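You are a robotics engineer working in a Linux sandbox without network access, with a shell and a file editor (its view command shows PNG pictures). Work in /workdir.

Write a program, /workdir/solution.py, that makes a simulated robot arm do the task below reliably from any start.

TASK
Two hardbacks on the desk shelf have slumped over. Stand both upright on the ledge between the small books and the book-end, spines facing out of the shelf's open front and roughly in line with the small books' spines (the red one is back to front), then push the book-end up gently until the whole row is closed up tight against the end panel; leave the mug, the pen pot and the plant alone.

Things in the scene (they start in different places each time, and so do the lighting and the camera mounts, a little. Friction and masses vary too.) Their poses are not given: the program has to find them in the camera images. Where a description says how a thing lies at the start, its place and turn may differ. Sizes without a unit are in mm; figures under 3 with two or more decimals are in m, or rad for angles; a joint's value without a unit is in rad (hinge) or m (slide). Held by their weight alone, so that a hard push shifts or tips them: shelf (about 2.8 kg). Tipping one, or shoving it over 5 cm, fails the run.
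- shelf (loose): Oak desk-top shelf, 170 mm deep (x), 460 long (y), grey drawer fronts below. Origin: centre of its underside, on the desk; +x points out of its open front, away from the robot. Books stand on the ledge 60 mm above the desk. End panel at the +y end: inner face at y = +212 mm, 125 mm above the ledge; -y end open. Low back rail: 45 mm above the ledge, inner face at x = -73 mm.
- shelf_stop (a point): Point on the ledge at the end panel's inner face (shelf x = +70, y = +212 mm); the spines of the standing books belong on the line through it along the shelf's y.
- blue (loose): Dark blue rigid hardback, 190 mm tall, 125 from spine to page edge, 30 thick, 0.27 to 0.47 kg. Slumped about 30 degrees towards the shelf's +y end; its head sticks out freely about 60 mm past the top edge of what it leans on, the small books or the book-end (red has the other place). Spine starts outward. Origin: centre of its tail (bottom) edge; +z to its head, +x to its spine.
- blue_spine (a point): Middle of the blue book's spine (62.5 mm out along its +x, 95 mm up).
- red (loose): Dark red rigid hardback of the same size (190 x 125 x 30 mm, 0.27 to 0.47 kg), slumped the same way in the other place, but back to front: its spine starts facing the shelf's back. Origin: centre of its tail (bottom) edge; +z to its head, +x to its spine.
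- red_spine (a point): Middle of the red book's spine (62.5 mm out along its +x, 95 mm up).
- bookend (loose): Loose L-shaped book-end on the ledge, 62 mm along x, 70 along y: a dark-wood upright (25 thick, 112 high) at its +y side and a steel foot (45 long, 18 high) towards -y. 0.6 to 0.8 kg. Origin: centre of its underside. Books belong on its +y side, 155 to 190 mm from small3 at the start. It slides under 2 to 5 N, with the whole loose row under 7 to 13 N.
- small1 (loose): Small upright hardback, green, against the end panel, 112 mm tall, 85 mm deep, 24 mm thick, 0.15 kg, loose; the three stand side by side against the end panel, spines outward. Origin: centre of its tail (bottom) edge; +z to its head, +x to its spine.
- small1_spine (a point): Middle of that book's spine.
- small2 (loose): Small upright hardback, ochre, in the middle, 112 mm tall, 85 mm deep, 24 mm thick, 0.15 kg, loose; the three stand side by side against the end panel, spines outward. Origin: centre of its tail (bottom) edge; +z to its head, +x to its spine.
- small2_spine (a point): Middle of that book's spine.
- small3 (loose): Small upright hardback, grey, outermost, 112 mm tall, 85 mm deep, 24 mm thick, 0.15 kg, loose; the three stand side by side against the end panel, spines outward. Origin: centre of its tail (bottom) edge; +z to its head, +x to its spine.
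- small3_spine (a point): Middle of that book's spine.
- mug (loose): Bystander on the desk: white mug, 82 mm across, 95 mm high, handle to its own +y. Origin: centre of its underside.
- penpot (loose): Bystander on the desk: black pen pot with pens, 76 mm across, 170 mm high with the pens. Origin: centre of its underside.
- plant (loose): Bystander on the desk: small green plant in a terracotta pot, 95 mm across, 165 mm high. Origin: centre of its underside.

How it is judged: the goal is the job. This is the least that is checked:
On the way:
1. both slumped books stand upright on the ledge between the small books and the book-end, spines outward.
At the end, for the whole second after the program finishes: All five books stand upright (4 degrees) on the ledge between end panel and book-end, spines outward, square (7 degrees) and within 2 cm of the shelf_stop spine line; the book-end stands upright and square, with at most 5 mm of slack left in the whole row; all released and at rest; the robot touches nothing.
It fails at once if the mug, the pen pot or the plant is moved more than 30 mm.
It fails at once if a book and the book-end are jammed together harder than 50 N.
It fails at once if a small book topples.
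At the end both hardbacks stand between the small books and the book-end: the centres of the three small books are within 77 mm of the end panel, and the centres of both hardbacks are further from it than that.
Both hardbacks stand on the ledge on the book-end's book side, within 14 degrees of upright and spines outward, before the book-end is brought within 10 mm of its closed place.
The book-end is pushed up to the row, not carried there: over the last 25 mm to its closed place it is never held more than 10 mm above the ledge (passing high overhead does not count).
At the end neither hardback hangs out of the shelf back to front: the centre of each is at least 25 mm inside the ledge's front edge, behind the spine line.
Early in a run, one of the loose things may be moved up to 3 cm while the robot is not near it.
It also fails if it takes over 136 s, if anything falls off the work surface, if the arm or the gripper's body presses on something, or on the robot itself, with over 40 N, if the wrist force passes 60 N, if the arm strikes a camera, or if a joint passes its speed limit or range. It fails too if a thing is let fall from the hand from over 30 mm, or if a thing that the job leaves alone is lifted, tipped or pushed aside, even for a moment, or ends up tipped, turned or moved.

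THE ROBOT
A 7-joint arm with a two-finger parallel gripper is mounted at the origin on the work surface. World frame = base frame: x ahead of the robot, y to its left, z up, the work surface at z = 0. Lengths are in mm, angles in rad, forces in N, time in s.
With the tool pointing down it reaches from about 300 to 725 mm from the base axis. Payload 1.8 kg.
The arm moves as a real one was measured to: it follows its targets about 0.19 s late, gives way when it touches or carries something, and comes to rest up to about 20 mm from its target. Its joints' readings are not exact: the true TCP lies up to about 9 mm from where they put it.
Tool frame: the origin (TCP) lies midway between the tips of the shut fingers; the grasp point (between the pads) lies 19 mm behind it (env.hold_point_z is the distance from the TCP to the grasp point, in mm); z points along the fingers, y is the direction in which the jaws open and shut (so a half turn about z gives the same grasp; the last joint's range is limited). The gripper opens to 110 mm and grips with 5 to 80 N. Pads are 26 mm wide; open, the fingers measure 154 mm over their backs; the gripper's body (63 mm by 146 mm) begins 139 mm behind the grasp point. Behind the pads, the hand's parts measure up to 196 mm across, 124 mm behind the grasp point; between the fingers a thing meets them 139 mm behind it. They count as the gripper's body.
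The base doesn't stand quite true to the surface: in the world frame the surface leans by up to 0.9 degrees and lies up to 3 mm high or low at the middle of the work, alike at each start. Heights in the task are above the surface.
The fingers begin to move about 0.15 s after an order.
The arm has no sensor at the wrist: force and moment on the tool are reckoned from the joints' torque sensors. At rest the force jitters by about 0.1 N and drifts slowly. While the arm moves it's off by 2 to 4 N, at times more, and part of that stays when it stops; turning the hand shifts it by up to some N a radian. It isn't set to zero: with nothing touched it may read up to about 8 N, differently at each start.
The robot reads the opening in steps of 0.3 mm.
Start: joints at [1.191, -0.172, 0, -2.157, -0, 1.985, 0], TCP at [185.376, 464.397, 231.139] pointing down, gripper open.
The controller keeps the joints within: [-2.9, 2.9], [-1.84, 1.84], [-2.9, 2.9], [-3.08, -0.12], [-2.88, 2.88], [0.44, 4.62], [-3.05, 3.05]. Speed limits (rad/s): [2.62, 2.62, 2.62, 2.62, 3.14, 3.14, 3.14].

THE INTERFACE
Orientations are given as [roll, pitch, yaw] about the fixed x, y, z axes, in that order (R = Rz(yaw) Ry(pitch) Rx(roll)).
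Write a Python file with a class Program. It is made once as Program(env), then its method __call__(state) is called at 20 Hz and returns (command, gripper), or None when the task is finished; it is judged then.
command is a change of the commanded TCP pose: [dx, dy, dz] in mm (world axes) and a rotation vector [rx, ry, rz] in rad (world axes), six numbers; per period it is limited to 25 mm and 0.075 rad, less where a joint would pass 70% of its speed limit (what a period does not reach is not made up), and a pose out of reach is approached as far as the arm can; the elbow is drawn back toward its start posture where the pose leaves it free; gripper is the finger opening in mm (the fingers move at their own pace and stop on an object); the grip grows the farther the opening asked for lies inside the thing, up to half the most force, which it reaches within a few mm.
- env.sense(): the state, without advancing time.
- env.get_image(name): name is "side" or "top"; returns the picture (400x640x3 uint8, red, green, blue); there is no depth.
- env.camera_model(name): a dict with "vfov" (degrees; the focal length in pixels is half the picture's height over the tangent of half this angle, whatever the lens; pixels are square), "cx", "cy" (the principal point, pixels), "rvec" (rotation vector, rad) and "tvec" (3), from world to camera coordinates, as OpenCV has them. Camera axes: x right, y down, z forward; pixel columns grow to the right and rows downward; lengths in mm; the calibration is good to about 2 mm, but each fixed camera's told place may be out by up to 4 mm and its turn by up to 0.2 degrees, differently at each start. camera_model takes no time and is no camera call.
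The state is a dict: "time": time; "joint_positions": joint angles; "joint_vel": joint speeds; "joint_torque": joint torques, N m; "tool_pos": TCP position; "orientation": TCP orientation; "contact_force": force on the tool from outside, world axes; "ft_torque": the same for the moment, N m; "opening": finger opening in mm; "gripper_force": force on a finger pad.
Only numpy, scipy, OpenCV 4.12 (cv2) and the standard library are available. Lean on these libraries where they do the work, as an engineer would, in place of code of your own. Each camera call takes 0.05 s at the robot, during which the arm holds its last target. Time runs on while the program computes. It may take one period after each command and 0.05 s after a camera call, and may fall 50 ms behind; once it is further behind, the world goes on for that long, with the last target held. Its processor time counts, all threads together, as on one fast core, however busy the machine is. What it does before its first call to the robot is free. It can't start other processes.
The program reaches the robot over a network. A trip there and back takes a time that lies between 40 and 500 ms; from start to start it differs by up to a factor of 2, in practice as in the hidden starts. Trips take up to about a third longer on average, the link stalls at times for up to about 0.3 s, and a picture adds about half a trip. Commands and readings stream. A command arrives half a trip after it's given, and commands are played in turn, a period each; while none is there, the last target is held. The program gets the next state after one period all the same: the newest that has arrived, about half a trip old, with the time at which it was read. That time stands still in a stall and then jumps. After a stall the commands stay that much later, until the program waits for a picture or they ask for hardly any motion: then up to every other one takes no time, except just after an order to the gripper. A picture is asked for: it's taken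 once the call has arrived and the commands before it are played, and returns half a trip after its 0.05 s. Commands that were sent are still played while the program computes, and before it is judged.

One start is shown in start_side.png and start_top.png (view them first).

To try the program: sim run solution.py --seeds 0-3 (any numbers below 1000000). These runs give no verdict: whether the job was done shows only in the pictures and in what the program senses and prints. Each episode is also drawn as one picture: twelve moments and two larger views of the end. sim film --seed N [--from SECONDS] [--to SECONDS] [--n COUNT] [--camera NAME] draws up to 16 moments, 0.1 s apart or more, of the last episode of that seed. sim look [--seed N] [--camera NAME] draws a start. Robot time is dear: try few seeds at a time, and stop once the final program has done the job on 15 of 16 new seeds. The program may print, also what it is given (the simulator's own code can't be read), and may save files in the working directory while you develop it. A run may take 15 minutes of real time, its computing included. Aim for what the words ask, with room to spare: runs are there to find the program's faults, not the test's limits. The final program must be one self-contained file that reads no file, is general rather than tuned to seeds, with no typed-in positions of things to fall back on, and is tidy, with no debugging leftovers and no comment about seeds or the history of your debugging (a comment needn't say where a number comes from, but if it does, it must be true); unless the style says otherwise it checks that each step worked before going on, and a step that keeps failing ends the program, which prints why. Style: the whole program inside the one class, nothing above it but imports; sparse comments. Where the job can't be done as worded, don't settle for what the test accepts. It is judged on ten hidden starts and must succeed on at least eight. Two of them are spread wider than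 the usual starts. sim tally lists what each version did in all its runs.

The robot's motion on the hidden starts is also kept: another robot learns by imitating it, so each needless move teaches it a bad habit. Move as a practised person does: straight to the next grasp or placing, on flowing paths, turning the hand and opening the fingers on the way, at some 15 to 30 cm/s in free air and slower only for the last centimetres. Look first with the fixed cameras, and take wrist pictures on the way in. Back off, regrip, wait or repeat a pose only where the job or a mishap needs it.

View /workdir/start_side.png

View /workdir/start_top.png

```bash
cd /workdir; ls -la; sim --help; sim run --help; sim look --help; sim film --help; nproc; python3 -c "import cv2,scipy,numpy;print(cv2.__version__,scipy.__version__,numpy.__version__)"; pip list 2>/dev/null
```

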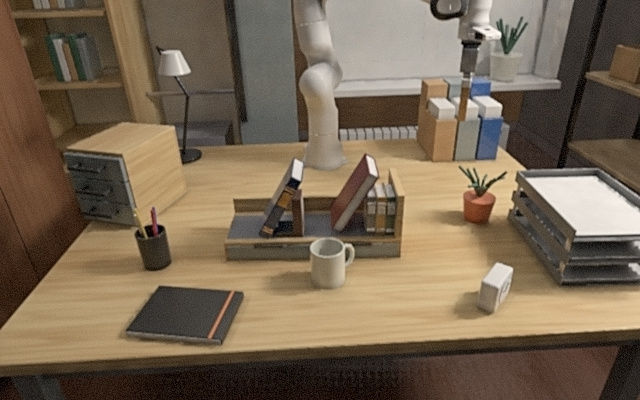

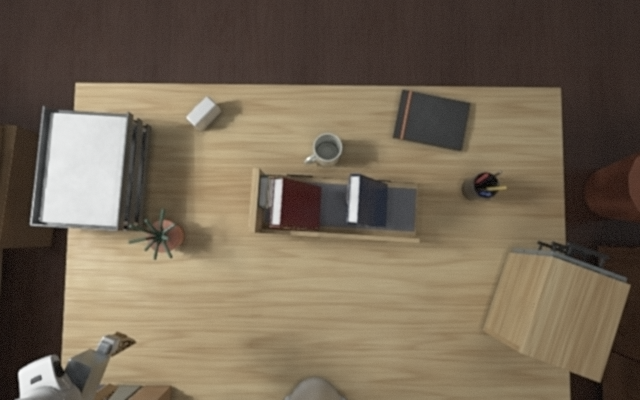

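```text
total 728
drwxr-xr-x  3 agent agent   4096 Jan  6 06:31 .
drwxr-xr-x 23 root  root    4096 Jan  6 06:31 ..
drwxr-xr-x  2 agent agent   4096 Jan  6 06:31 pics
-rw-r--r--  1 agent agent 409919 Jan  1  1970 start_side.png
-rw-r--r--  1 agent agent 316470 Jan  1  1970 start_top.png
usage: sim [-h] {run,look,film,tally} ...

positional arguments:
  {run,look,film,tally}

options:
  -h, --help            show this help message and exit
usage: sim run [-h] [--seeds SEEDS] [--film] program

positional arguments:
  program

options:
  -h, --help     show this help message and exit
  --seeds SEEDS
  --film
usage: sim look [-h] [--seed SEED] [--camera CAMERA]

options:
  -h, --help       show this help message and exit
  --seed SEED
  --camera CAMERA
usage: sim film [-h] [--seed SEED] [--from START] [--to STOP] [--n N]
                [--camera CAMERA]

options:
  -h, --help       show this help message and exit
  --seed SEED
  --from START
  --to STOP
  --n N
  --camera CAMERA
4
4.12.0 1.16.1 2.3.5
```

```bash
cd /workdir; sim tally; for s in 0 1 2 3; do sim look --seed $s; done; ls pics
```

```bash
cd /workdir; python3 -c "
import cv2
a=cv2.imread('start_side.png');b=cv2.imread('start_top.png')
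a=cv2.resize(a[140:290,210:430],None,fx=5,fy=5,interpolation=cv2.INTER_CUBIC)
b=cv2.resize(b[140:260,230:450],None,fx=5,fy=5,interpolation=cv2.INTER_CUBIC)
cv2.imwrite('/tmp/z.png',cv2.vconcat([a,b]))"
```

View /tmp/z.png

```text
no runs yet
picture: /workdir/pics/look_1.png
picture: /workdir/pics/look_2.png
picture: /workdir/pics/look_3.png
picture: /workdir/pics/look_4.png
look_1.png
look_2.png
look_3.png
look_4.png
```

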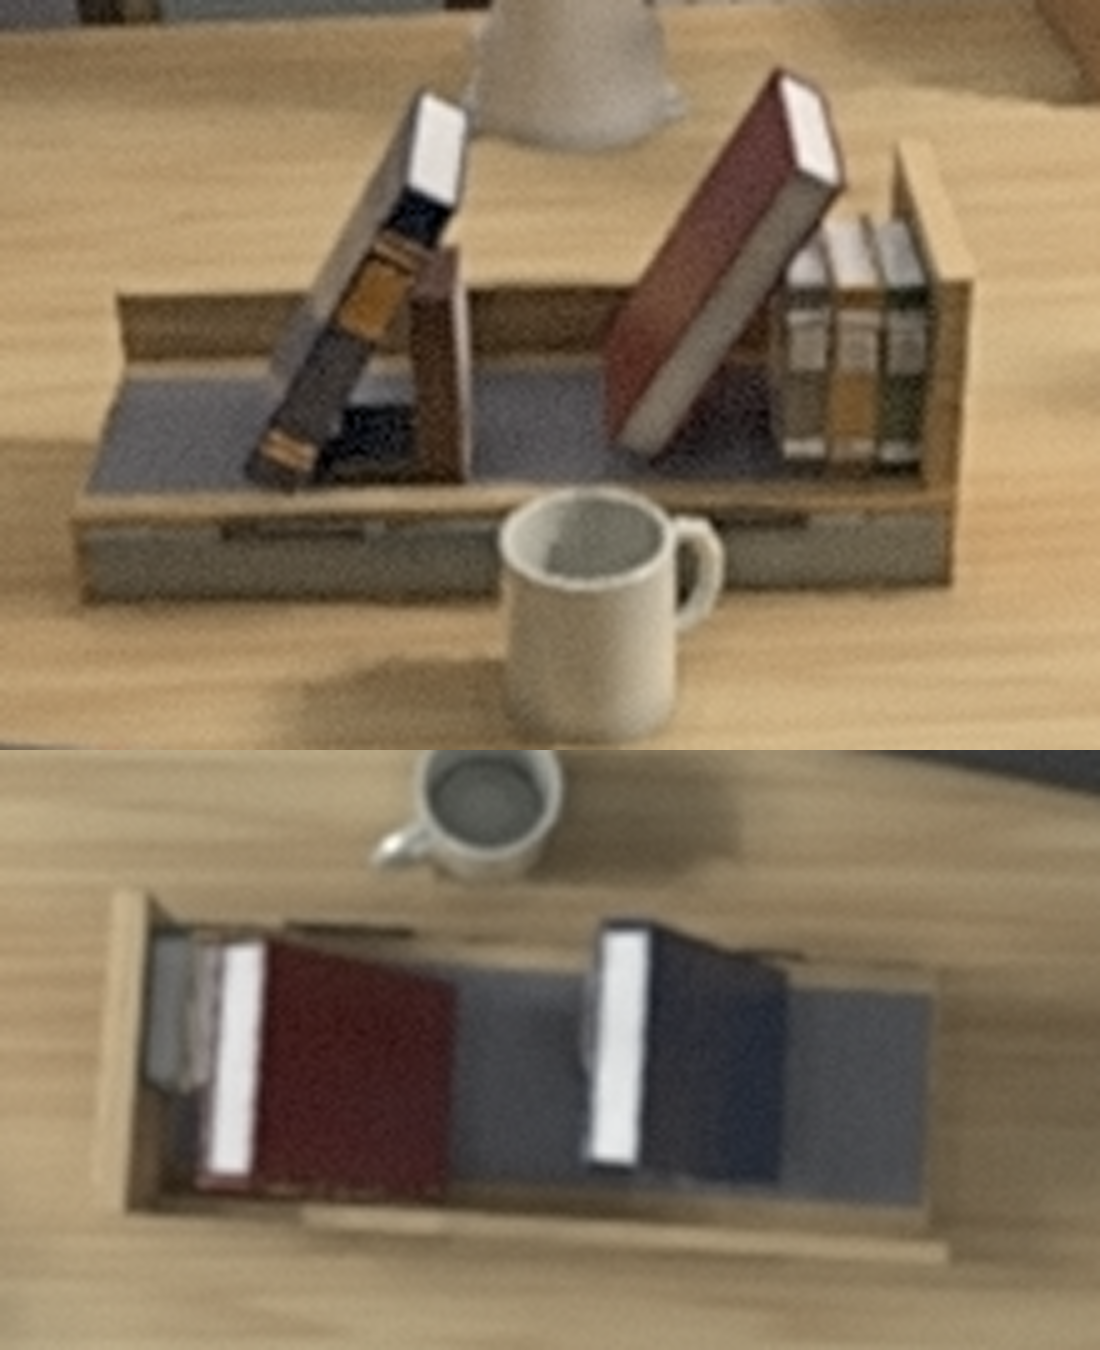

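```bash
cd /workdir; python3 -c "
import cv2
for i in range(1,5): print(cv2.imread(f'pics/look_{i}.png').shape)
cv2.imwrite('/tmp/z.png',cv2.vconcat([cv2.imread(f'pics/look_{i}.png') for i in range(1,5)]))"
```

View /tmp/z.png

```text
(400, 640, 3)
(400, 640, 3)
(400, 640, 3)
(400, 640, 3)
```

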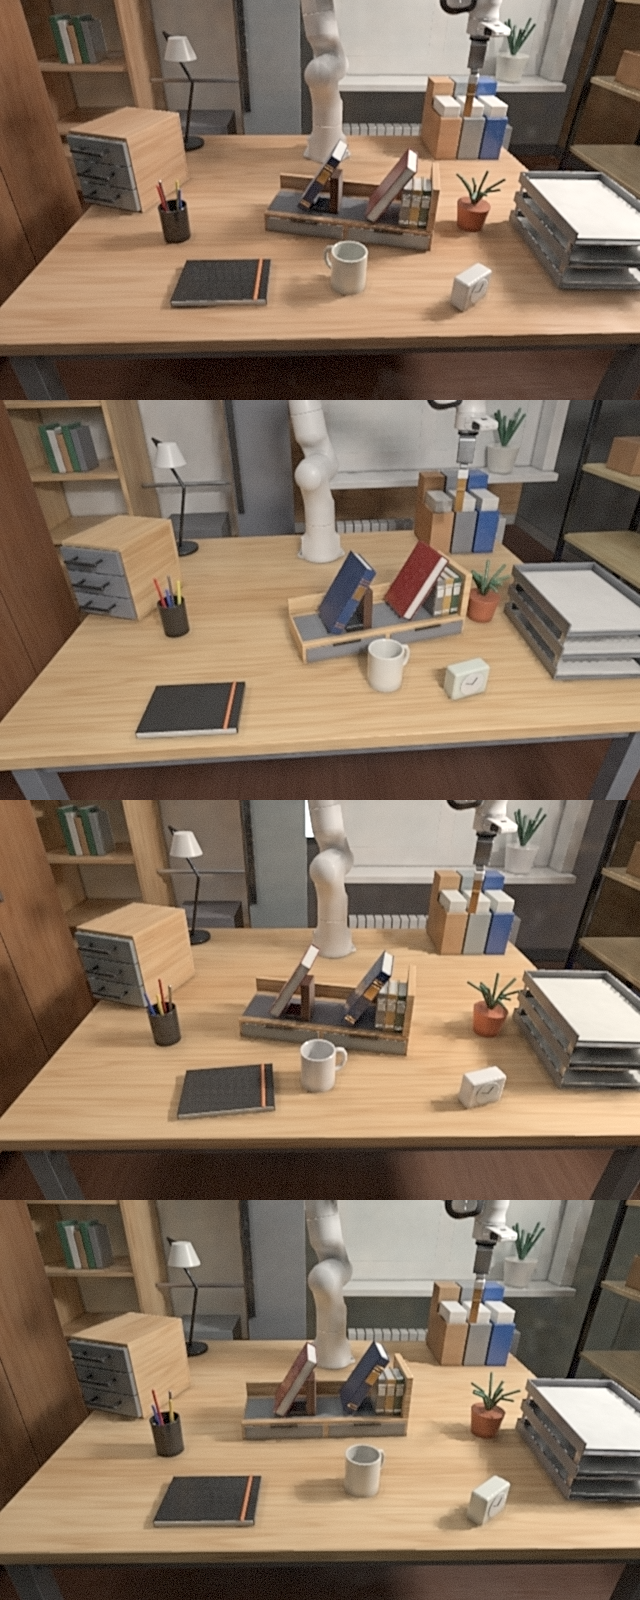

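```bash
mkdir -p /workdir/dev /workdir/data; cd /workdir; cat > dev/rec.py <<'E'
import numpy as np, pickle, os, time
class Program:
    def __init__(self, env):
        self.env=env
    def __call__(self, s):
        e=self.env
        d={'s0':s}
        for n in ('side','top'):
            d[n]=e.get_image(n); d['cam_'+n]=e.camera_model(n); d['t_'+n]=e.sense()['time']
        k=len([f for f in os.listdir('/workdir/data') if f.startswith('st_')])
        pickle.dump(d,open('/workdir/data/st_%d_%d.pkl'%(k,abs(hash(d['top'].tobytes()))%10000),'wb'))
        print({k:v for k,v in d.items() if k not in('side','top')}, e.hold_point_z, [a for a in dir(e) if a[0]!='_'])
        return None
E
time sim run dev/rec.py --seeds 0-1; ls data pics
```

```text
seed 0: ran (2.55 s)
  peaks (forces smoothed over 0.04 s; joint_speed as a share of its limit): {'wrist_N': 0.05, 'joint_speed': 0.0}
  printed:
    {'s0': {'time': 0.0, 'joint_positions': array([ 1.19099839e+00, -1.71471124e-01, -2.14424750e-05, -2.15957376e+00,
            1.55346975e-07,  1.98514442e+00,  2.79016305e-06]), 'joint_vel': array([-2.11233243e-03, -7.62223926e-04, -1.61594548e-03,  4.66084413e-04,
            9.63072630e-04,  3.11928490e-03, -2.46891125e-05]), 'joint_torque': array([  0.87061415, -29.58764995,   0.66507448,  26.86112627,
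             1.13866362,   2.25689445,  -0.16866842]), 'tool_pos': array([184.93964149, 463.27338276, 229.66936207]), 'orientation': array([-3.14158886e+00,  2.95821230e-03,  1.19097442e+00]), 'contact_force': array([ 2.32074085,  3.30830373, -5.46791137]), 'ft_torque': array([ 0.40013742, -0.62332721, -0.20867809]), 'gripper_force': 0.0, 'opening': 110.352}, 'cam_side': {'vfov': 49.87900995881118, 'cx': 323.34798488171975, 'cy': 201.05602042019555, 'rvec': array([ 1.58794627,  1.53491437, -0.90323356]), 'tvec': array([  11.99514347, -176.08031934, 1706.14165565])}, 't_side': 0.4083, 'cam_top': {'vfov': 50.992011461826664, 'cx': 320.1169927315191, 'cy': 205.03573949518508, 'rvec': array([ 2.18565087, -2.19785242,  0.08892109]), 'tvec': array([ -32.10078492,  581.04425876, 1211.9143362 ])}, 't_top': 1.0667} 18.9 ['PlanningError', 'camera_model', 'get_image', 'hold_point_z', 'sense']
seed 1: ran (2.43 s)
  peaks (forces smoothed over 0.04 s; joint_speed as a share of its limit): {'wrist_N': 0.05, 'joint_speed': 0.0}
  printed:
    {'s0': {'time': 0.0, 'joint_positions': array([ 1.19100006e+00, -1.71469593e-01, -2.37719384e-05, -2.15957542e+00,
            6.27202728e-07,  1.98514884e+00, -5.11422540e-07]), 'joint_vel': array([-1.83085687e-03, -4.73767884e-05,  2.05644986e-03,  2.13128001e-03,
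            1.20469315e-03,  1.65820701e-03,  5.26772812e-04]), 'joint_torque': array([  1.22816081, -27.33733001,   1.10694634,  27.19341965,
             0.80533473,   3.53012277,  -0.171165  ]), 'tool_pos': array([184.94001667, 463.27395323, 229.66819884]), 'orientation': array([-3.14158802e+00,  2.95698757e-03,  1.19097691e+00]), 'contact_force': array([ 0.17434818, -3.97537695, -1.43213909]), 'ft_torque': array([-0.19658755,  0.05989834, -0.20732572]), 'gripper_force': 0.0, 'opening': 110.352}, 'cam_side': {'vfov': 49.87900995881118, 'cx': 323.34798488171975, 'cy': 201.05602042019555, 'rvec': array([ 1.63469933,  1.51329012, -0.9191043 ]), 'tvec': array([ -10.89617684, -182.48834829, 1709.90449259])}, 't_side': 0.3583, 'cam_top': {'vfov': 50.992011461826664, 'cx': 320.1169927315191, 'cy': 205.03573949518508, 'rvec': array([ 2.1634561 , -2.20696998,  0.09651314]), 'tvec': array([ -11.38909507,  579.74024703, 1229.93981816])}, 't_top': 0.9583} 18.9 ['PlanningError', 'camera_model', 'get_image', 'hold_point_z', 'sense']
2 run
data:
st_0_7492.pkl
st_1_1675.pkl

pics:
look_1.png
look_2.png
look_3.png
look_4.png

real	0m4.776s
user	0m0.042s
sys	0m0.004s
```

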